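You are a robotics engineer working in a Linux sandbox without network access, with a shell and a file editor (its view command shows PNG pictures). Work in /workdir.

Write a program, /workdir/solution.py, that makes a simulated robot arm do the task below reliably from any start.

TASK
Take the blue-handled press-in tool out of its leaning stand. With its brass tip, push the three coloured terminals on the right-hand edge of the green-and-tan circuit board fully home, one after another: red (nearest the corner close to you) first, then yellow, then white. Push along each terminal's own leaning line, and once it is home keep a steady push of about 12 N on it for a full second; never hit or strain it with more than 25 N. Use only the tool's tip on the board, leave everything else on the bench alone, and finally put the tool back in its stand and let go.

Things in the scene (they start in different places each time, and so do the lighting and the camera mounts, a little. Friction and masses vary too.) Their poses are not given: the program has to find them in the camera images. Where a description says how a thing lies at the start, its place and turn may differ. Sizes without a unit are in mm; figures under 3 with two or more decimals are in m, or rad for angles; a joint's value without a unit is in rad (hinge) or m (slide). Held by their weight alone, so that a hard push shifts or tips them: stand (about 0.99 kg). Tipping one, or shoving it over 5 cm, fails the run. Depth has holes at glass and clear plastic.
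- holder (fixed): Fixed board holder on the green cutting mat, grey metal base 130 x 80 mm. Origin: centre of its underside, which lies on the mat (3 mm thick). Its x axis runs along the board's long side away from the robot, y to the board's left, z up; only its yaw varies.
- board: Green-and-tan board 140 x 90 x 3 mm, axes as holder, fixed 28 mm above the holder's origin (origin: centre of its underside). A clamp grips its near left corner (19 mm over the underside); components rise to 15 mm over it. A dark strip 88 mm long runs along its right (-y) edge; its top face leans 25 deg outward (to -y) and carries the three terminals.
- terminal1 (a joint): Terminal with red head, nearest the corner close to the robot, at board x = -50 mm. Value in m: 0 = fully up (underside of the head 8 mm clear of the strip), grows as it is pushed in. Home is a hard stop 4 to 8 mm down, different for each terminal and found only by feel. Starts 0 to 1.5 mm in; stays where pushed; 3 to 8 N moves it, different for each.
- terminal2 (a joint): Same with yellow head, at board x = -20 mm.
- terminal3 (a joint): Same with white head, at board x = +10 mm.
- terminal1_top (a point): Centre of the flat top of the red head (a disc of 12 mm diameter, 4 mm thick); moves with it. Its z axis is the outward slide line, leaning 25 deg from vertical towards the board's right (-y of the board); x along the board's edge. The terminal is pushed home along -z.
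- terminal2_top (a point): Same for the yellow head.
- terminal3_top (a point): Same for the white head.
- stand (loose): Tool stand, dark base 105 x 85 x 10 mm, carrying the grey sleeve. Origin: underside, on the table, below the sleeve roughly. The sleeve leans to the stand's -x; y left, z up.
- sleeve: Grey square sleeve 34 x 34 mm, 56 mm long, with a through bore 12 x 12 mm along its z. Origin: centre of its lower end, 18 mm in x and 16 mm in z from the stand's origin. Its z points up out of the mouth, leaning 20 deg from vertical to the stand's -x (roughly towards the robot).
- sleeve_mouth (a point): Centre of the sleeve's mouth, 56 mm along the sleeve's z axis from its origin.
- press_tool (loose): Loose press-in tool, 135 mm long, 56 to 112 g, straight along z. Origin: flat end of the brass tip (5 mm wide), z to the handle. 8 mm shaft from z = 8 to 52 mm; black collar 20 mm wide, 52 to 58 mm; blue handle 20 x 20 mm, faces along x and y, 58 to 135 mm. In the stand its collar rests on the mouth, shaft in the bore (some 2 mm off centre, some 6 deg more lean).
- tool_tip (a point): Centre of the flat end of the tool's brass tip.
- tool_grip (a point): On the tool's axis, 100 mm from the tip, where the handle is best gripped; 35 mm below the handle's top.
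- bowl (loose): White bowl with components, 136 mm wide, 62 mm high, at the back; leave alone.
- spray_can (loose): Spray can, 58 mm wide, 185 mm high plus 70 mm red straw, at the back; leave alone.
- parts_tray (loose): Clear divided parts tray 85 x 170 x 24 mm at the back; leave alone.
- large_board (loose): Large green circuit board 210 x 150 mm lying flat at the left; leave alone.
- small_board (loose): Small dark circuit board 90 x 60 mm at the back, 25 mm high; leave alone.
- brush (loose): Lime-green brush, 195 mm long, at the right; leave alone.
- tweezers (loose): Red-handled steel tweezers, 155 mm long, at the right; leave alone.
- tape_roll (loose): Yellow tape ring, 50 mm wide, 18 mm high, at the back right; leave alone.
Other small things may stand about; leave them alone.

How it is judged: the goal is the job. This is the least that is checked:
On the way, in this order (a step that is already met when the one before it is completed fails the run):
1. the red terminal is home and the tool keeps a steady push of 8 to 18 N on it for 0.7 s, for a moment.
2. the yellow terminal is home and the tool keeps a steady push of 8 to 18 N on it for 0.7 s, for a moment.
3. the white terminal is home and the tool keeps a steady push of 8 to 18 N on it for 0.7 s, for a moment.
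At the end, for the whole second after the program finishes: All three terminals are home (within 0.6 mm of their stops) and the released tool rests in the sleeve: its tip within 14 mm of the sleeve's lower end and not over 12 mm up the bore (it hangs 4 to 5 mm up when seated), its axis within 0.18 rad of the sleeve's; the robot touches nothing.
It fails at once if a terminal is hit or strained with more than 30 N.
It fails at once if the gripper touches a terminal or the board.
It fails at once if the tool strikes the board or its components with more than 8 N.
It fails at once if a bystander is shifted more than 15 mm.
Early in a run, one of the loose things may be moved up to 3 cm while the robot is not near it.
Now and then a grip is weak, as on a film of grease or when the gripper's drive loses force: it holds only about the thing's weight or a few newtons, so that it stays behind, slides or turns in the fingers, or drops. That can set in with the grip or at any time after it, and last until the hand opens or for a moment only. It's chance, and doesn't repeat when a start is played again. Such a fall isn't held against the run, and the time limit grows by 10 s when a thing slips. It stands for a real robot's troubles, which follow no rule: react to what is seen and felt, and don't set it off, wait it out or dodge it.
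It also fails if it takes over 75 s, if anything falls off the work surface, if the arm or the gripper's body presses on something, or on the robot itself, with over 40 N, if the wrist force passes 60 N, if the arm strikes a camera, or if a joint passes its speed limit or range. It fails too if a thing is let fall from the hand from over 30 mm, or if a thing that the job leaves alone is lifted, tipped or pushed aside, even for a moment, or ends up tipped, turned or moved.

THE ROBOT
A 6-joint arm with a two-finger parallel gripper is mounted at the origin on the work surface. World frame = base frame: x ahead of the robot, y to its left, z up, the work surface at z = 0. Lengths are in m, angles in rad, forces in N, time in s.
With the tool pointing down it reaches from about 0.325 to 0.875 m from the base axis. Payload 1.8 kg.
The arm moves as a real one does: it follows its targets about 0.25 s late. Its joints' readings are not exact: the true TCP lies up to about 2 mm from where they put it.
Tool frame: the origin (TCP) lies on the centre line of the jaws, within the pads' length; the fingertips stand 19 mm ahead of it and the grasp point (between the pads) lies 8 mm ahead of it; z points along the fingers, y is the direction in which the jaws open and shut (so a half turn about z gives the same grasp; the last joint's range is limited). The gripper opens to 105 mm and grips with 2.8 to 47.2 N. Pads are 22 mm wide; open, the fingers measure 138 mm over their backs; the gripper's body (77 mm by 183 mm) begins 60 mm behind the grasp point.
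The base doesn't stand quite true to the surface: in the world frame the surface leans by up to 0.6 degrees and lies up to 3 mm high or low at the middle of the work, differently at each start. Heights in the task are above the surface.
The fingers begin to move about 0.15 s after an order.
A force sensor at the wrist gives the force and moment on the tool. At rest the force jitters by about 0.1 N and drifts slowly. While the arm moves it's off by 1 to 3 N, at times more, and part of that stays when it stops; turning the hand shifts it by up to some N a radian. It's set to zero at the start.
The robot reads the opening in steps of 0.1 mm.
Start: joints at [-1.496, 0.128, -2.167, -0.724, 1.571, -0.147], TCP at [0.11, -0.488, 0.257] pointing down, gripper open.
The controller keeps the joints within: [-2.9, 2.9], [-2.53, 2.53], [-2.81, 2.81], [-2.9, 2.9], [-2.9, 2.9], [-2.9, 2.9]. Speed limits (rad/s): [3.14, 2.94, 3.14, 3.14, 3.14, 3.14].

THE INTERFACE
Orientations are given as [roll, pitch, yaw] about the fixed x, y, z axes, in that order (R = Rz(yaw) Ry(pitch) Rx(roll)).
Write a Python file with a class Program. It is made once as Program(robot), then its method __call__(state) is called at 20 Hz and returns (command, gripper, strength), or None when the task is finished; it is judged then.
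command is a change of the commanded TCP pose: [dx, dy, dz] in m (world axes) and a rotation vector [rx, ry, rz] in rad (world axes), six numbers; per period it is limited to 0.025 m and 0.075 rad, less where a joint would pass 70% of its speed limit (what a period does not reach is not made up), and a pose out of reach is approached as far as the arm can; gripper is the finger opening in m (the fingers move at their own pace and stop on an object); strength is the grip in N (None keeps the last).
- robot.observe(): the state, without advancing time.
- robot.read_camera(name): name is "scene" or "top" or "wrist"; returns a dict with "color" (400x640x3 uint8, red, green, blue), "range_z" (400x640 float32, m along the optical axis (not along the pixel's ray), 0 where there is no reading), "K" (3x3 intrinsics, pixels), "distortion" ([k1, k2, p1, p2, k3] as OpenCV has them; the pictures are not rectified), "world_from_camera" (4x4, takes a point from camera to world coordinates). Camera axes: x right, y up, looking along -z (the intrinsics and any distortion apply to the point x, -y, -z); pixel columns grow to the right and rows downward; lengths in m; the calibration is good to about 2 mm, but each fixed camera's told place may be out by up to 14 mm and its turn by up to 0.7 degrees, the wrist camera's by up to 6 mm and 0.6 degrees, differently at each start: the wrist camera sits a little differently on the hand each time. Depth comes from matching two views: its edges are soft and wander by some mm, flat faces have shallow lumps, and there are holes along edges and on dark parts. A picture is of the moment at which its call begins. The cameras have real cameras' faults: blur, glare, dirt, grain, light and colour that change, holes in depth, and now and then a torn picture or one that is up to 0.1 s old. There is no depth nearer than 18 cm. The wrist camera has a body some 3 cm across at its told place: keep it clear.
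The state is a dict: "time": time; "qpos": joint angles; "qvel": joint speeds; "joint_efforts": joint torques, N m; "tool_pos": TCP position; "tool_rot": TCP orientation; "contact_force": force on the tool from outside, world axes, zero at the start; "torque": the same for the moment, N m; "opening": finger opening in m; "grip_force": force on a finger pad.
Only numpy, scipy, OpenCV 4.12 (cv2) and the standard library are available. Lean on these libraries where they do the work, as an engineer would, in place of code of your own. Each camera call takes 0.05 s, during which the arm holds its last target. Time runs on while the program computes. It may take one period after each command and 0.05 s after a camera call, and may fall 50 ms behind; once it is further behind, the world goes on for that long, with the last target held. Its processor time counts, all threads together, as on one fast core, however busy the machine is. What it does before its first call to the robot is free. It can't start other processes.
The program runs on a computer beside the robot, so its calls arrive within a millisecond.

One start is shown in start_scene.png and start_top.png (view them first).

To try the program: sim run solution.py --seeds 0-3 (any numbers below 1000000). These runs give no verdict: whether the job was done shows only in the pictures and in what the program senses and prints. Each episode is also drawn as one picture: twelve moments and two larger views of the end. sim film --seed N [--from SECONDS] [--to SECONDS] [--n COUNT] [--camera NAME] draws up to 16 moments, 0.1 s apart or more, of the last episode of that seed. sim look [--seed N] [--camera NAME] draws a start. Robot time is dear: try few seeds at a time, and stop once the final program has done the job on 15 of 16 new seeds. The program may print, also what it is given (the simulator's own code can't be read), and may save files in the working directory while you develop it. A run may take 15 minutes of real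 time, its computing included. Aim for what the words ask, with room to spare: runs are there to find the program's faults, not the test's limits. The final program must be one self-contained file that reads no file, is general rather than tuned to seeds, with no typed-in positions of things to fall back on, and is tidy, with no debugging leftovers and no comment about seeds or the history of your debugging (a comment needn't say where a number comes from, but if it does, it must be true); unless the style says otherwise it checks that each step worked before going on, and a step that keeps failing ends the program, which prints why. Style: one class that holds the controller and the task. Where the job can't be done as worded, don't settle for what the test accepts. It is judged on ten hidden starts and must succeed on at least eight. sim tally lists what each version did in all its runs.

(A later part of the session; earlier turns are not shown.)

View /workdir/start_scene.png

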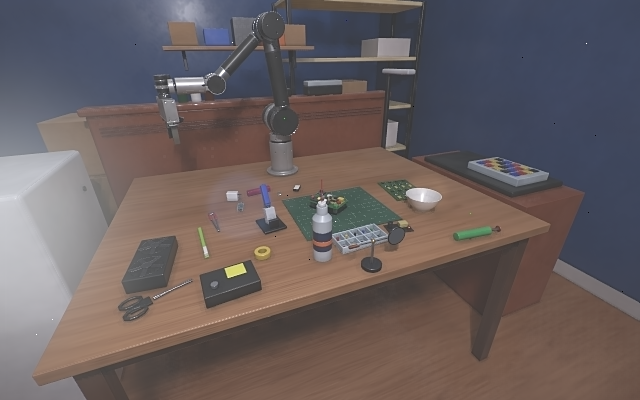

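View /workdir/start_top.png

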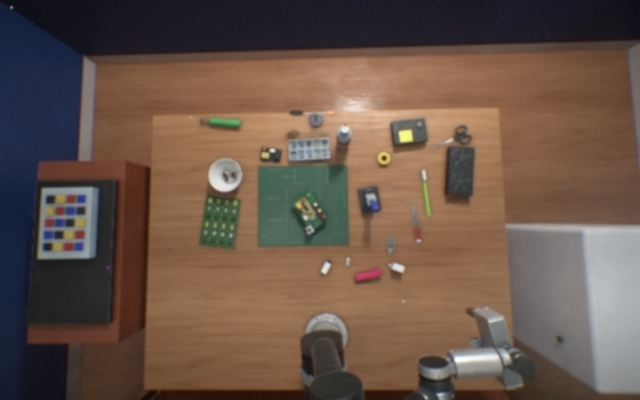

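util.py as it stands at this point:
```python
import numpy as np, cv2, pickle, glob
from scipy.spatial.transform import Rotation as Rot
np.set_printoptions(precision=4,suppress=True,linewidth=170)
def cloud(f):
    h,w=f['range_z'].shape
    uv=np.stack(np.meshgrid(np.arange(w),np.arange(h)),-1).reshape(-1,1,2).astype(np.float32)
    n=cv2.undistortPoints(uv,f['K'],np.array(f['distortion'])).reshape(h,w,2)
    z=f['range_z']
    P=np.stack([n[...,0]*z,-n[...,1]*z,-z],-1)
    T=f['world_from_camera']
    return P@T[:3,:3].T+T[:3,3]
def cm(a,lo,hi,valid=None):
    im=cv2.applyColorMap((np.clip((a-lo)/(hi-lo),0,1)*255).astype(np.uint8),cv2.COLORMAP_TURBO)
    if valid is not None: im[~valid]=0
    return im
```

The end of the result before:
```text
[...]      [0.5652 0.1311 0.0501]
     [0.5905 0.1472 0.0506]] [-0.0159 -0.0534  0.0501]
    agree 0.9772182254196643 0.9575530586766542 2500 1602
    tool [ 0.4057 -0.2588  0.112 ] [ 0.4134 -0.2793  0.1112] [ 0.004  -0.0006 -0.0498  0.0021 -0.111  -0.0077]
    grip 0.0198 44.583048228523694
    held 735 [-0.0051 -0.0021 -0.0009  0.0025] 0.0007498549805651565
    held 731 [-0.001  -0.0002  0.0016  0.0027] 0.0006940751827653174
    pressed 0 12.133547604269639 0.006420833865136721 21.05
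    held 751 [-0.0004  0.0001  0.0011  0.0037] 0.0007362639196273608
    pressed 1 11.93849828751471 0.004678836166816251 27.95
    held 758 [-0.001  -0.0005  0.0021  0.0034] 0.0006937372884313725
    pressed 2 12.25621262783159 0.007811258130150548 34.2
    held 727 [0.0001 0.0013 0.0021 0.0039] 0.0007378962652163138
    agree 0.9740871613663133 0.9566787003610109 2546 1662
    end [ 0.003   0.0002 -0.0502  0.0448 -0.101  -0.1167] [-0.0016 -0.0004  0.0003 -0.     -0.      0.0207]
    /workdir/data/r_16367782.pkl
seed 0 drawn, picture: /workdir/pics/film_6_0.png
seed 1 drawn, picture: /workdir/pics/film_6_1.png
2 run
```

```bash
cd /workdir; cat > lg.py <<'E'
from util import *
import sys
d=pickle.load(open(sys.argv[1],'rb'));a,b=map(float,sys.argv[2:4]);k=int(sys.argv[4]) if len(sys.argv)>4 else 1
for st,g,s,j,n in [l for l in d['log'] if a<=l[0]['time']<=b][::k]:
    print('%.2f'%st['time'],np.round(st['tool_pos']*1e3,1),np.round((g[:3,3]-st['tool_pos'])*1e3,1),np.round(st['contact_force'],1),np.round(st['torque'],2),'%.1f %.1f'%(st['opening']*1e3,st['grip_force']),n)
E
cat > fr.py <<'E'
from util import *
import sys
d=pickle.load(open(sys.argv[1],'rb'));a,b=map(float,sys.argv[2:4])
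F=[(st,f) for n,st,f in d['frames'] if n=='wrist' and a<=st['time']<=b]
F=[F[i] for i in np.unique(np.linspace(0,len(F)-1,12).astype(int))]
ims=[]
for st,f in F:
    sl=np.s_[90:330,260:420]
    im=np.hstack([f['color'][...,::-1][sl],cm(f['range_z'],.17,.29,f['range_z']>0)[sl]])
    im=cv2.resize(im,None,fx=2,fy=2,interpolation=cv2.INTER_CUBIC);cv2.putText(im,'%.1f'%st['time'],(5,20),0,.7,(255,255,255),2);ims.append(im)
while len(ims)%3: ims.append(0*ims[0])
cv2.imwrite('a.png',np.vstack([np.hstack(ims[i:i+3]) for i in range(0,len(ims),3)]))
E
python3 lg.py data/r_16368678.pkl 10 22 2; python3 lg.py data/r_16368678.pkl 34 43 3; python3 fr.py data/r_16368678.pkl 7 50
```

View /workdir/a.png

```text
10.00 [ 544.4 -292.4  119.4] [-0.3  0.3 -1.1] [-5.6 -3.3 -0. ] [-0.13  0.2   0.05] 50.0 0.0 take_from_stand/wait
10.10 [ 544.  -291.3  117.4] [ 0.2 -0.7  0.9] [-5.3 -3.4  0. ] [-0.11  0.19  0.05] 45.8 0.0 take_from_stand/wait
10.20 [ 543.8 -290.8  116.5] [ 0.4 -1.2  1.9] [-5.5 -3.3 -0. ] [-0.12  0.19  0.05] 29.3 0.0 take_from_stand/wait
10.30 [ 543.8 -290.8  116.4] [ 0.4 -1.3  2. ] [-5.8 -3.5  0.6] [-0.11  0.25  0.06] 19.8 44.6 take_from_stand/wait
10.40 [ 543.7 -290.8  116.3] [ 0.4 -1.3  2. ] [-5.8 -3.4  0.4] [-0.11  0.24  0.05] 19.8 44.6 take_from_stand/wait
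10.50 [ 543.7 -290.8  116.4] [ 0.4 -1.3  2. ] [-5.6 -3.5  0.4] [-0.12  0.23  0.06] 19.8 44.6 take_from_stand/wait
10.60 [ 543.7 -290.7  116.4] [ 0.4 -1.3  2. ] [-5.5 -3.5  0.5] [-0.14  0.23  0.05] 19.8 44.6 take_from_stand/wait
10.70 [ 543.7 -290.8  116.4] [ 0.4 -1.3  2. ] [-5.5 -3.5  0.3] [-0.13  0.21  0.05] 19.8 44.6 take_from_stand/wait
10.80 [ 543.7 -290.7  116.3] [ 0.4 -1.3  2. ] [-5.7 -3.7  0.4] [-0.13  0.21  0.05] 19.8 44.6 take_from_stand/wait
10.90 [ 543.7 -290.8  116.4] [ 0.2 -1.3  2.6] [-5.5 -3.4  0.5] [-0.12  0.21  0.05] 19.8 44.6 take_from_stand/move
11.00 [ 543.7 -290.7  116.4] [-1.5 -1.7  6.7] [-5.5 -3.5  0.4] [-0.13  0.2   0.06] 19.8 44.6 take_from_stand/move
11.10 [ 543.7 -290.7  116.3] [-4.4 -2.4 14. ] [-5.2 -4.1  1.1] [-0.21  0.11  0.04] 19.8 44.7 take_from_stand/move
11.20 [ 543.4 -290.5  116.2] [-8.  -3.5 23.6] [-3.  -5.4  0.5] [-0.62 -0.44 -0.06] 19.8 44.7 take_from_stand/move
11.30 [ 541.6 -289.3  118.7] [-10.5  -5.7  31.8] [-5.1 -5.7 -1.5] [-0.59  0.02 -0.03] 19.8 44.7 take_from_stand/move
11.40 [ 539.2 -287.8  126.8] [-12.6  -8.1  34.7] [-6.  -5.3 -2.7] [-0.59  0.45 -0.  ] 19.8 44.7 take_from_stand/move
11.50 [ 535.6 -288.7  138. ] [-13.1  -8.1  33.7] [-7.3 -3.9 -3.8] [-0.2   0.7   0.07] 19.8 44.6 take_from_stand/move
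11.60 [ 531.3 -291.2  150. ] [-12.3  -6.4  30.2] [-7.3 -3.7 -1.7] [-0.2   0.59  0.07] 19.8 44.6 take_from_stand/move
11.70 [ 527.1 -293.7  161.4] [-10.4  -4.5  24.6] [-5.9 -4.2 -0.4] [-0.14  0.2   0.05] 19.8 44.6 take_from_stand/move
11.80 [ 523.  -295.3  171.2] [-7.3 -3.  16.9] [-5.8 -3.5 -0.5] [-0.13  0.2   0.06] 19.8 44.6 take_from_stand/move
11.90 [ 519.6 -296.3  178.7] [-3.9 -2.1  9.5] [-5.2 -3.8 -0.8] [-0.13  0.2   0.05] 19.8 44.6 take_from_stand/wait
12.00 [ 517.5 -296.8  183.4] [-1.7 -1.5  4.8] [-5.4 -3.8 -1. ] [-0.13  0.2   0.06] 19.8 44.6 take_from_stand/wait
12.10 [ 516.3 -296.9  185. ] [-0.5 -1.4  3.2] [-5.5 -3.5 -1. ] [-0.14  0.2   0.06] 19.8 44.6 take_from_stand/wait
12.20 [ 515.7 -296.8  185. ] [ 0.1 -1.5  3.1] [-5.4 -3.5 -0.8] [-0.13  0.19  0.05] 19.8 44.6 take_from_stand/wait
12.35 [ 515.4 -296.8  185.1] [ 0.4 -1.1  4.5] [-5.4 -3.3 -1.1] [-0.12  0.19  0.06] 19.8 44.6 press/move
12.45 [ 515.3 -296.8  185.4] [0.1 2.4 7. ] [-5.8 -3.4 -0.8] [-0.13  0.19  0.05] 19.8 44.6 press/move
12.55 [ 515.1 -296.6  186.1] [-0.1  9.   8.7] [-5.5 -3.1 -0.9] [-0.13  0.19  0.06] 19.8 44.6 press/move
12.65 [ 514.5 -296.1  188.1] [-0.2 18.   8.8] [-5.2 -3.5 -0.8] [-0.15  0.17  0.05] 19.8 44.6 press/move
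12.75 [ 512.7 -294.2  190.4] [ 0.8 27.6  8. ] [-6.4 -4.4 -0.5] [-0.17  0.2   0.05] 19.8 44.6 press/move
12.85 [ 511.8 -288.3  192.8] [ 0.7 35.   6.8] [-6.3 -4.4 -0.7] [-0.18  0.21  0.06] 19.8 44.6 press/move
12.95 [ 511.2 -279.   194.7] [ 0.2 40.5  5.7] [-5.8 -5.5 -0.1] [-0.2   0.2   0.06] 19.8 44.6 press/move
13.05 [ 510.1 -267.2  195.7] [ 0.2 44.7  5. ] [-5.6 -5.6 -0.5] [-0.19  0.19  0.07] 19.8 44.6 press/move
13.15 [ 508.5 -253.4  195.9] [ 0.5 47.8  4.6] [-4.8 -6.  -0.9] [-0.21  0.18  0.08] 19.8 44.6 press/move
13.25 [ 507.1 -238.5  196.1] [ 0.6 50.2  3.8] [-5.3 -5.6 -0.9] [-0.22  0.19  0.08] 19.8 44.6 press/move
13.35 [ 506.2 -222.7  196.5] [ 0.2 52.   2.2] [-4.2 -6.6 -0.5] [-0.23  0.17  0.08] 19.8 44.6 press/move
13.45 [ 505.2 -206.2  196.4] [-0.  52.8  0.6] [-5.3 -5.8  0.7] [-0.25  0.17  0.09] 19.8 44.6 press/move
13.55 [ 504.2 -189.1  195.8] [-0.2 52.7 -1. ] [-5.3 -6.6 -0.7] [-0.27  0.15  0.09] 19.8 44.6 press/move
13.65 [ 503.1 -171.8  194.7] [-0.3 51.7 -2.7] [-5.3 -8.  -1.3] [-0.26  0.15  0.09] 19.8 44.6 press/move
13.75 [ 502.  -154.7  193. ] [-0.3 49.6 -4.5] [-4.3 -7.8 -0.4] [-0.28  0.13  0.09] 19.8 44.6 press/move
13.85 [ 501.  -138.   190.8] [-0.3 46.5 -6.5] [-4.4 -8.7 -0.4] [-0.28  0.12  0.09] 19.8 44.6 press/move
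13.95 [ 499.9 -122.2  187.9] [-0.1 42.2 -8.6] [-4.4 -9.3 -0.2] [-0.29  0.1   0.1 ] 19.8 44.6 press/move
14.05 [ 499.1 -107.6  185.3] [  0.1  36.5 -11.7] [-3.  -8.4 -0.9] [-0.3   0.09  0.1 ] 19.8 44.6 press/move
14.15 [498.7 -94.7 183.8] [  0.   29.3 -16.3] [-2.3 -7.8 -0.6] [-0.29  0.07  0.09] 19.8 44.6 press/move
14.25 [498.4 -83.8 180.4] [  0.1  20.8 -18.4] [-1.3 -9.5 -0.9] [-0.29  0.05  0.08] 19.8 44.6 press/move
14.35 [497.9 -75.5 174.7] [  0.7  12.9 -15.8] [-1.1 -9.1 -0.9] [-0.28  0.05  0.1 ] 19.8 44.6 press/move
14.45 [497.3 -70.  168.7] [  1.3   7.5 -10.2] [-1.  -9.  -1.4] [-0.28  0.05  0.09] 19.8 44.6 press/settle/wait
14.55 [496.9 -67.2 163.8] [ 1.7  4.6 -5.3] [-0.6 -9.3 -1.3] [-0.29  0.05  0.1 ] 19.8 44.6 press/settle/wait
14.65 [497.3 -65.6 161. ] [ 1.3  3.  -2.5] [-0.8 -9.7 -0.7] [-0.3   0.03  0.09] 19.8 44.6 press/settle/wait
14.75 [497.7 -63.8 158.9] [ 0.9  1.3 -0.4] [-0.7 -9.6 -0.8] [-0.3   0.03  0.09] 19.8 44.6 press/settle/wait
14.85 [497.8 -62.6 157.6] [0.7 0.  0.9] [-0.7 -9.5 -1. ] [-0.3   0.03  0.09] 19.8 44.6 press/settle/wait
14.95 [497.9 -61.8 157. ] [ 0.6 -0.7  1.5] [-0.6 -9.6 -0.9] [-0.3   0.02  0.09] 19.8 44.6 press/settle/wait
15.10 [498.  -61.4 156.8] [ 0.  -0.3 -0.6] [-0.6 -9.3 -0.7] [-0.3   0.04  0.09] 19.8 44.6 press/move
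15.20 [498.  -61.4 156.8] [-0.4  0.7 -2.8] [-0.6 -9.7 -0.7] [-0.31  0.03  0.09] 19.8 44.6 press/move
15.30 [498.  -61.  156.4] [-0.4  0.3 -2.4] [-1.  -9.5 -1.2] [-0.3   0.06  0.09] 19.8 44.6 press/settle/wait
15.40 [498.9 -60.7 155.5] [-1.3 -0.1 -1.6] [-0.5 -9.6 -0.6] [-0.3   0.04  0.09] 19.8 44.6 press/settle/wait
15.50 [498.2 -60.1 153.7] [-0.6 -0.6  0.3] [-0.6 -9.6 -0.7] [-0.3   0.04  0.09] 19.8 44.6 press/settle/wait
15.60 [497.8 -59.9 153. ] [-0.3 -0.8  0.9] [-0.4 -9.8 -0.8] [-0.3   0.03  0.09] 19.8 44.6 press/settle/wait
15.70 [497.9 -59.8 153.1] [-0.3 -0.9  0.8] [-0.5 -9.5 -0.7] [-0.3   0.03  0.09] 19.8 44.6 press/settle/wait
15.80 [497.9 -59.8 153.1] [-0.3 -0.8  0.6] [-0.4 -9.4 -0.8] [-0.3   0.03  0.09] 19.8 44.6 press
15.90 [497.8 -59.8 153.1] [-0.4 -0.6  0.2] [-0.4 -9.5 -0.9] [-0.29  0.02  0.09] 19.8 44.6 press
16.00 [497.7 -59.8 153. ] [-0.4 -0.5 -0.2] [-0.4 -9.4 -0.7] [-0.3   0.03  0.09] 19.8 44.6 press
16.10 [497.5 -59.7 152.8] [-0.2 -0.4 -0.4] [-0.2 -9.4 -0.7] [-0.29  0.02  0.08] 19.8 44.6 press
16.20 [497.2 -59.6 152.6] [-0.  -0.3 -0.7] [-0.4 -9.6 -1. ] [-0.31  0.02  0.09] 19.8 44.6 press
16.30 [497.2 -59.6 152.8] [-0.2 -0.1 -1.3] [-0.4 -9.7 -0.8] [-0.31  0.03  0.09] 19.8 44.6 press
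16.40 [497.4 -59.7 153. ] [-0.4  0.2 -2. ] [-0.8 -9.6 -0.7] [-0.3   0.03  0.09] 19.8 44.6 press
16.50 [497.3 -59.6 152.7] [-0.4  0.3 -2.1] [-0.4 -9.4 -0.7] [-0.3   0.03  0.09] 19.8 44.6 press
16.60 [497.  -59.5 151.7] [-0.3  0.4 -1.6] [-0.6 -9.5 -0.8] [-0.29  0.03  0.09] 19.8 44.6 press
16.70 [496.8 -59.5 150.9] [-0.1  0.6 -1.2] [-0.7 -9.3 -0.9] [-0.29  0.03  0.09] 19.8 44.6 press
16.80 [496.8 -59.5 150.5] [-0.3  0.8 -1.3] [-0.4 -9.7  0.4] [-0.36  0.05  0.1 ] 19.8 44.6 press
16.90 [496.9 -59.7 150.4] [-0.5  1.1 -1.6] [ -0.3 -10.    1.7] [-0.38  0.07  0.1 ] 19.8 44.6 press
17.00 [497.1 -59.7 150.3] [-0.7  1.3 -1.9] [ -0.5 -10.7   3.2] [-0.46  0.1   0.11] 19.8 44.6 press
17.10 [496.9 -59.6 149.7] [-0.6  1.4 -1.7] [ 0.3 -9.9  3.5] [-0.3  -0.05  0.08] 19.8 44.7 press
17.20 [496.7 -59.6 149.2] [-0.5  1.5 -1.5] [  0.7 -10.2   3.1] [-0.32 -0.19  0.06] 19.8 44.7 press
17.30 [496.5 -59.3 148.6] [-0.4  1.4 -1.3] [  0.5 -10.9   2.8] [-0.54 -0.26  0.07] 19.8 44.7 press
17.40 [496.3 -58.7 148.1] [-0.3  0.9 -1.2] [  0.5 -11.8   2.4] [-0.8  -0.24  0.08] 19.8 44.6 press
17.50 [496.2 -58.3 147.6] [-0.2  0.7 -1.1] [  0.6 -11.9   2.3] [-0.8  -0.23  0.09] 19.8 44.6 press
17.60 [496.1 -58.1 147.3] [-0.2  0.6 -1.1] [  0.6 -11.8   2. ] [-0.79 -0.23  0.08] 19.8 44.6 press
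17.70 [496.  -57.9 146.9] [-0.2  0.6 -1. ] [  0.6 -11.9   2.2] [-0.81 -0.26  0.09] 19.8 44.6 press
17.80 [495.9 -57.7 146.5] [-0.2  0.5 -1.1] [  0.8 -11.7   2.4] [-0.8  -0.28  0.08] 19.8 44.6 press
17.90 [495.8 -57.6 146.2] [-0.2  0.6 -1.1] [  0.7 -11.8   3.3] [-0.82 -0.22  0.1 ] 19.8 44.6 press
18.00 [496.  -57.6 146.1] [-0.4  0.7 -1.2] [ -0.4 -12.7   5.9] [-0.95  0.12  0.16] 19.8 44.6 press
18.10 [496.  -57.6 146. ] [-0.4  0.7 -1.2] [ -0.7 -13.5   7.5] [-1.02  0.21  0.16] 19.8 44.6 press
18.20 [496.2 -57.6 145.9] [-0.7  0.7 -1.3] [ -1.  -13.5   8.5] [-1.03  0.33  0.18] 19.8 44.6 press
18.30 [496.3 -57.6 145.9] [-0.8  0.7 -1.4] [  0.6 -13.1   7.7] [-0.96 -0.03  0.13] 19.8 44.6 press
18.40 [496.5 -57.5 145.9] [-1.   0.8 -1.4] [ -0.4 -13.6   8.9] [-1.05  0.2   0.16] 19.8 44.6 press
18.50 [496.5 -57.6 145.8] [-1.   0.8 -1.5] [ -1.  -13.9   9.5] [-1.08  0.35  0.18] 19.8 44.6 press
18.60 [496.6 -57.5 145.8] [-1.2  0.8 -1.6] [  0.5 -13.2   8.1] [-0.98 -0.13  0.11] 19.8 44.6 press
18.70 [496.7 -57.5 145.8] [-1.3  0.8 -1.6] [  0.3 -13.6   8.7] [-1.04  0.02  0.13] 19.8 44.6 press
18.80 [496.7 -57.5 145.8] [-1.3  0.8 -1.7] [ -0.2 -13.6   9. ] [-1.05  0.12  0.15] 19.8 44.6 press
18.90 [496.8 -57.5 145.8] [-1.4  0.9 -1.7] [ -0.5 -13.8   9.5] [-1.08  0.22  0.16] 19.8 44.6 press
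19.00 [496.8 -57.5 145.8] [-1.4  0.9 -1.7] [ -0.9 -14.1  10. ] [-1.1   0.31  0.17] 19.8 44.6 press
19.10 [496.8 -57.5 145.7] [-1.4  0.9 -1.7] [ -1.  -14.1  10.3] [-1.11  0.38  0.18] 19.8 44.6 press
19.20 [497.  -57.5 145.8] [-1.6  0.9 -1.8] [  0.8 -13.6   8.7] [-1.05 -0.15  0.11] 19.8 44.6 press
19.30 [497.  -57.5 145.8] [-1.6  0.9 -1.9] [  0.5 -13.7   9. ] [-1.07 -0.08  0.12] 19.8 44.6 press
19.40 [497.  -57.5 145.7] [-1.6  0.9 -1.9] [  0.3 -13.9   9.1] [-1.08 -0.03  0.13] 19.8 44.6 press
19.50 [497.1 -57.5 145.7] [-1.7  1.  -2. ] [  0.1 -13.8   9.5] [-1.1   0.05  0.14] 19.8 44.6 press
19.60 [497.1 -57.5 145.7] [-1.7  1.  -2. ] [ -0.  -13.9   9.9] [-1.11  0.12  0.15] 19.8 44.6 press
19.70 [497.1 -57.5 145.7] [-1.7  1.  -2. ] [ -0.3 -14.   10. ] [-1.12  0.18  0.16] 19.8 44.6 press
19.80 [497.1 -57.5 145.7] [-1.7  1.  -1.9] [ -0.5 -13.9  10.4] [-1.12  0.23  0.16] 19.8 44.6 press
19.90 [497.1 -57.5 145.7] [-1.8  1.  -2. ] [ -0.7 -14.1  10.5] [-1.13  0.26  0.17] 19.8 44.6 press
20.00 [497.1 -57.5 145.7] [-1.8  1.  -1.9] [ -0.1 -14.2  11. ] [-1.16  0.21  0.17] 19.8 44.6 press
20.10 [497.  -57.5 145.7] [-1.6  0.9 -1.9] [  0.3 -14.5  11.7] [-1.2   0.03  0.14] 19.8 44.6 press
20.20 [497.  -57.4 145.6] [-1.6  0.9 -1.8] [  0.4 -14.5  11.7] [-1.2   0.04  0.14] 19.8 44.6 press
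20.30 [497.  -57.4 145.6] [-1.6  0.9 -1.7] [  0.3 -14.5  11.8] [-1.2   0.03  0.14] 19.8 44.6 press
20.40 [497.  -57.4 145.7] [-1.6  0.9 -1.7] [  0.3 -14.4  11.7] [-1.21  0.03  0.14] 19.8 44.6 press
20.55 [497.  -57.4 145.7] [-0.8 -0.7  2.1] [  0.3 -14.4  11.6] [-1.2   0.03  0.14] 19.8 44.6 press/move
20.65 [497.  -57.4 145.7] [ 0.7 -3.6  9. ] [  0.4 -14.4  11.7] [-1.21  0.03  0.15] 19.8 44.6 press/move
20.75 [497.  -57.4 145.7] [ 1.6 -5.1 12.8] [  1.4 -15.1  13.1] [-1.3  -0.25  0.11] 19.8 44.6 press/move
20.85 [495.6 -57.  146.2] [ 7.2 -3.4 12.5] [  3.3 -14.4   8. ] [-1.26 -0.8   0.05] 19.8 44.7 press/move
20.95 [493.5 -56.4 147.4] [18.4  0.5 11.7] [-1.2 -9.4 -1.2] [-0.28  0.06  0.1 ] 19.8 44.6 press/move
21.05 [496.4 -57.1 151. ] [24.8  5.9  8.7] [-1.4 -9.3 -0.9] [-0.3   0.06  0.09] 19.8 44.6 press/move
21.15 [504.  -58.5 155.8] [21.3  9.4  4.1] [-0.3 -9.6 -0.7] [-0.34  0.04  0.09] 19.8 44.6 press/move
21.25 [513.4 -56.5 161.1] [12.   7.4 -1.2] [ 0.6 -9.5 -0. ] [-0.31  0.01  0.08] 19.8 44.6 press/settle/wait
21.35 [520.  -53.2 162.1] [ 5.3  4.1 -2.2] [-0.2 -9.4 -0.3] [-0.29  0.    0.08] 19.8 44.6 press/settle/wait
21.45 [522.8 -50.8 160.5] [ 2.6  1.7 -0.6] [-0.5 -9.3 -1. ] [-0.28  0.02  0.09] 19.8 44.6 press/settle/wait
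21.55 [524.  -49.8 159.7] [1.4 0.7 0.1] [-0.9 -9.  -0.9] [-0.29  0.02  0.08] 19.8 44.6 press/settle/wait
21.65 [524.7 -49.3 159.9] [ 0.6  0.2 -0. ] [-0.5 -9.1 -0.9] [-0.3   0.02  0.09] 19.8 44.6 press/settle/wait
21.75 [525.  -49.2 160. ] [ 0.2  0.4 -0.8] [-0.6 -9.1 -1. ] [-0.3   0.03  0.08] 19.8 44.6 press/move
21.90 [525.6 -49.  160. ] [-1.   1.5 -3.9] [-0.6 -9.3 -0.8] [-0.3   0.02  0.09] 19.8 44.6 press/move
22.00 [525.5 -48.7 159.3] [-1.2  1.4 -4. ] [-0.7 -9.2 -0.4] [-0.3   0.02  0.09] 19.8 44.6 press/settle/wait
34.00 [547.6 -29.2 145.2] [ 3.1 -4.  10.5] [ -1.1 -13.6  11. ] [-0.96  0.44  0.19] 19.8 44.6 press/move
34.15 [547.3 -29.2 145.1] [ 4.2 -5.6 14.6] [  3.5 -14.6  13.3] [-1.15 -0.69  0.05] 19.8 44.7 put_back/move
34.30 [544.7 -28.6 146.4] [ 6.7 -8.  19.6] [-0.3 -9.8 -0.4] [-0.39 -0.06  0.09] 19.8 44.6 put_back/move
34.45 [546.1 -29.  152.7] [  4.3 -17.1  22.2] [-0.7 -9.1 -1.1] [-0.28  0.01  0.1 ] 19.8 44.6 put_back/move
34.60 [548.2 -34.9 163.4] [  0.7 -28.4  19.3] [ -1.  -10.   -0.3] [-0.28  0.01  0.09] 19.8 44.6 put_back/move
34.75 [547.6 -45.7 172. ] [ -0.8 -40.1  16.7] [-0.9 -8.8  0.3] [-0.28  0.04  0.1 ] 19.8 44.6 put_back/move
34.90 [546.3 -62.6 179.4] [ -2.  -49.1  13.8] [-3.  -7.5 -0.3] [-0.26  0.07  0.09] 19.8 44.6 put_back/move
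35.05 [544.5 -84.5 185.4] [ -2.8 -55.4  11. ] [-2.4 -9.2 -1.4] [-0.26  0.07  0.1 ] 19.8 44.6 put_back/move
35.20 [ 542.4 -110.1  189.9] [ -3.4 -58.9   8.5] [-3.5 -7.9 -0. ] [-0.24  0.1   0.09] 19.8 44.6 put_back/move
35.35 [ 540.  -137.9  193.5] [ -3.8 -59.9   5.8] [-3.8 -8.4  1.1] [-0.23  0.12  0.09] 19.8 44.6 put_back/move
35.50 [ 538.  -166.7  198.7] [ -4.2 -58.3   0.4] [-5.3 -8.   0.4] [-0.2   0.14  0.08] 19.8 44.6 put_back/move
35.65 [ 535.9 -195.2  202. ] [ -4.4 -54.1  -4. ] [-5.  -6.3 -0.6] [-0.18  0.14  0.08] 19.8 44.6 put_back/move
35.80 [ 533.3 -221.8  201.5] [ -3.8 -47.8  -5.5] [-4.5 -5.4 -1. ] [-0.16  0.15  0.07] 19.8 44.6 put_back/move
35.95 [ 531.1 -245.7  200.3] [ -3.  -38.9  -7.2] [-5.5 -4.2 -0.1] [-0.13  0.14  0.07] 19.8 44.6 put_back/move
36.10 [ 529.3 -265.5  198.2] [ -1.8 -27.   -9. ] [-5.6 -4.9 -0.1] [-0.13  0.13  0.06] 19.8 44.6 put_back/move
36.25 [ 527.8 -279.8  195.1] [ -0.5 -13.4  -7.5] [-6.1 -4.1 -0.8] [-0.12  0.13  0.06] 19.8 44.6 put_back/settle/wait
36.40 [ 526.9 -287.2  191.5] [ 0.5 -6.  -3.9] [-5.7 -3.  -1. ] [-0.09  0.13  0.06] 19.8 44.6 put_back/settle/wait
36.55 [ 526.4 -290.6  188.6] [ 1.  -2.7 -1. ] [-5.1 -3.7 -0.3] [-0.09  0.11  0.06] 19.8 44.6 put_back/settle/wait
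36.70 [ 526.1 -292.   187.3] [ 1.3 -1.2  0.3] [-5.7 -3.4 -0.3] [-0.08  0.12  0.06] 19.8 44.6 put_back/settle/wait
36.90 [ 526.6 -293.3  187.2] [ 2.1  0.3 -3.5] [-5.4 -3.4 -0.3] [-0.08  0.12  0.06] 19.8 44.6 put_back/move
37.05 [ 527.3 -294.   186.5] [  5.1   1.6 -12.8] [-5.3 -3.9  0.1] [-0.09  0.13  0.05] 19.8 44.6 put_back/move
37.20 [ 527.4 -294.   179.4] [ 5.5  1.8 -7.1] [-5.5 -4.2 -0.3] [-0.07  0.12  0.06] 19.8 44.6 put_back/move
37.35 [ 528.9 -295.1  172.1] [ 4.6  2.9 -1.5] [-5.4 -3.4 -0.3] [-0.09  0.11  0.06] 19.8 44.6 put_back/move
37.50 [ 530.3 -296.1  170.7] [ 4.   4.1 -2.7] [-5.3 -3.9 -0.4] [-0.09  0.1   0.06] 19.8 44.6 put_back/move
37.65 [ 532.3 -295.2  170. ] [ 3.1  3.4 -5. ] [-5.9 -3.8 -0.1] [-0.09  0.12  0.05] 19.8 44.6 put_back/move
37.80 [ 533.9 -293.8  167.2] [ 2.6  2.2 -5.2] [-8.4 -3.4  4.5] [-0.12  0.66  0.05] 19.8 44.6 put_back/move
37.95 [ 536.5 -294.3  166.6] [ 1.   2.9 -7.1] [-10.6  -2.4  13.9] [0.22 1.27 0.08] 19.8 44.6 put_back/move
38.10 [ 538.8 -295.1  165.9] [-0.7  3.7 -8. ] [-12.5  -1.9  21.4] [0.34 1.54 0.08] 19.8 44.6 put_back/move
38.25 [ 540.7 -295.7  165.4] [-2.5  4.4 -8.1] [-14.   -1.7  26.7] [0.42 1.71 0.08] 19.8 44.6 put_back/move
38.40 [ 541.8 -296.3  165.1] [ -2.3   5.2 -11.3] [-14.7  -1.4  30.1] [0.46 1.86 0.08] 19.8 44.7 put_back/move
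38.55 [ 543.  -296.7  164.7] [ -1.2   6.  -17.4] [-16.4  -2.3  35.2] [0.14 2.06 0.05] 19.8 44.8 put_back/move
38.70 [ 546.  -297.9  163.8] [ -1.4   7.7 -24.4] [-18.7  -1.4  45.8] [0.33 2.49 0.06] 19.8 45.0 put_back/move
38.85 [ 548.2 -298.8  158.5] [ -0.8   9.1 -27. ] [-15.9  -6.8  34.7] [-1.03  1.75 -0.09] 19.8 45.0 put_back/move
39.00 [ 547.7 -295.5  144.6] [  2.    6.3 -19.5] [-3.4 -0.4  2.5] [ 0.39 -0.88  0.06] 19.8 45.0 put_back/move
39.15 [ 548.9 -291.7  132.6] [  2.1   2.7 -11. ] [-3.4 -3.3  2.1] [-0.16 -0.49  0.03] 19.8 45.0 put_back/move
39.30 [ 550.7 -291.2  126.5] [ 0.4  2.2 -5.2] [-5.4 -2.4 11.9] [0.13 0.   0.05] 19.8 45.0 put_back/wait
39.45 [ 552.2 -291.5  124.6] [-1.1  2.4 -3.3] [-9.4 -1.7 17.7] [0.22 0.99 0.05] 19.8 45.0 put_back/wait
39.60 [ 552.6 -291.6  124.2] [-1.4  2.6 -2.9] [-10.6  -1.1  19. ] [0.3  1.35 0.06] 19.8 45.0 put_back/wait
39.75 [ 552.2 -291.3  123.1] [-1.1  2.2 -1.7] [-6.1 -3.3 -0.8] [-0.05  0.17  0.05] 23.9 0.0 put_back/wait
39.90 [ 552.  -291.   121.4] [-0.9  2.  -0.1] [-5.1 -3.5  1.1] [-0.09  0.11  0.06] 46.7 0.0 put_back/wait
40.05 [ 552.  -290.9  121.2] [-0.9  1.9  0.1] [-5.7 -3.1  0.5] [-0.08  0.13  0.06] 49.8 0.0 put_back/wait
40.20 [ 552.  -290.9  121.3] [-0.9  1.8  5.5] [-5.6 -3.2  0.5] [-0.09  0.14  0.06] 50.0 0.0 put_back/move
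40.35 [ 551.4 -290.5  120.6] [-1.   1.  29.1] [-5.3 -3.5  0.6] [-0.08  0.12  0.06] 54.1 0.0 put_back/move
40.50 [ 551.  -288.6  126.1] [-4.1 -2.5 53.9] [-4.5 -4.  -0.6] [-0.09  0.13  0.06] 80.0 0.0 put_back/move
40.65 [ 553.  -287.2  152.7] [-14.3  -8.   52.3] [-4.7 -4.3  0.6] [-0.07  0.12  0.05] 102.7 0.0 put_back/move
40.80 [ 549.6 -288.8  181.7] [-18.7 -10.3  30.3] [-5.6 -3.4  0.5] [-0.07  0.15  0.05] 104.9 0.0 put_back/move
40.95 [ 542.1 -293.1  203.4] [-11.1  -6.    8.6] [-5.2 -3.4  0.4] [-0.08  0.17  0.04] 105.0 0.0 put_back/wait
41.10 [ 534.9 -297.2  210. ] [-4.  -1.9  2. ] [-5.6 -2.9  0.7] [-0.09  0.18  0.04] 105.0 0.0 put_back/wait
41.25 [ 531.9 -299.   209.7] [-0.9 -0.1  2.3] [-5.2 -2.8 -0.2] [-0.08  0.17  0.04] 105.0 0.0 put_back/wait
```

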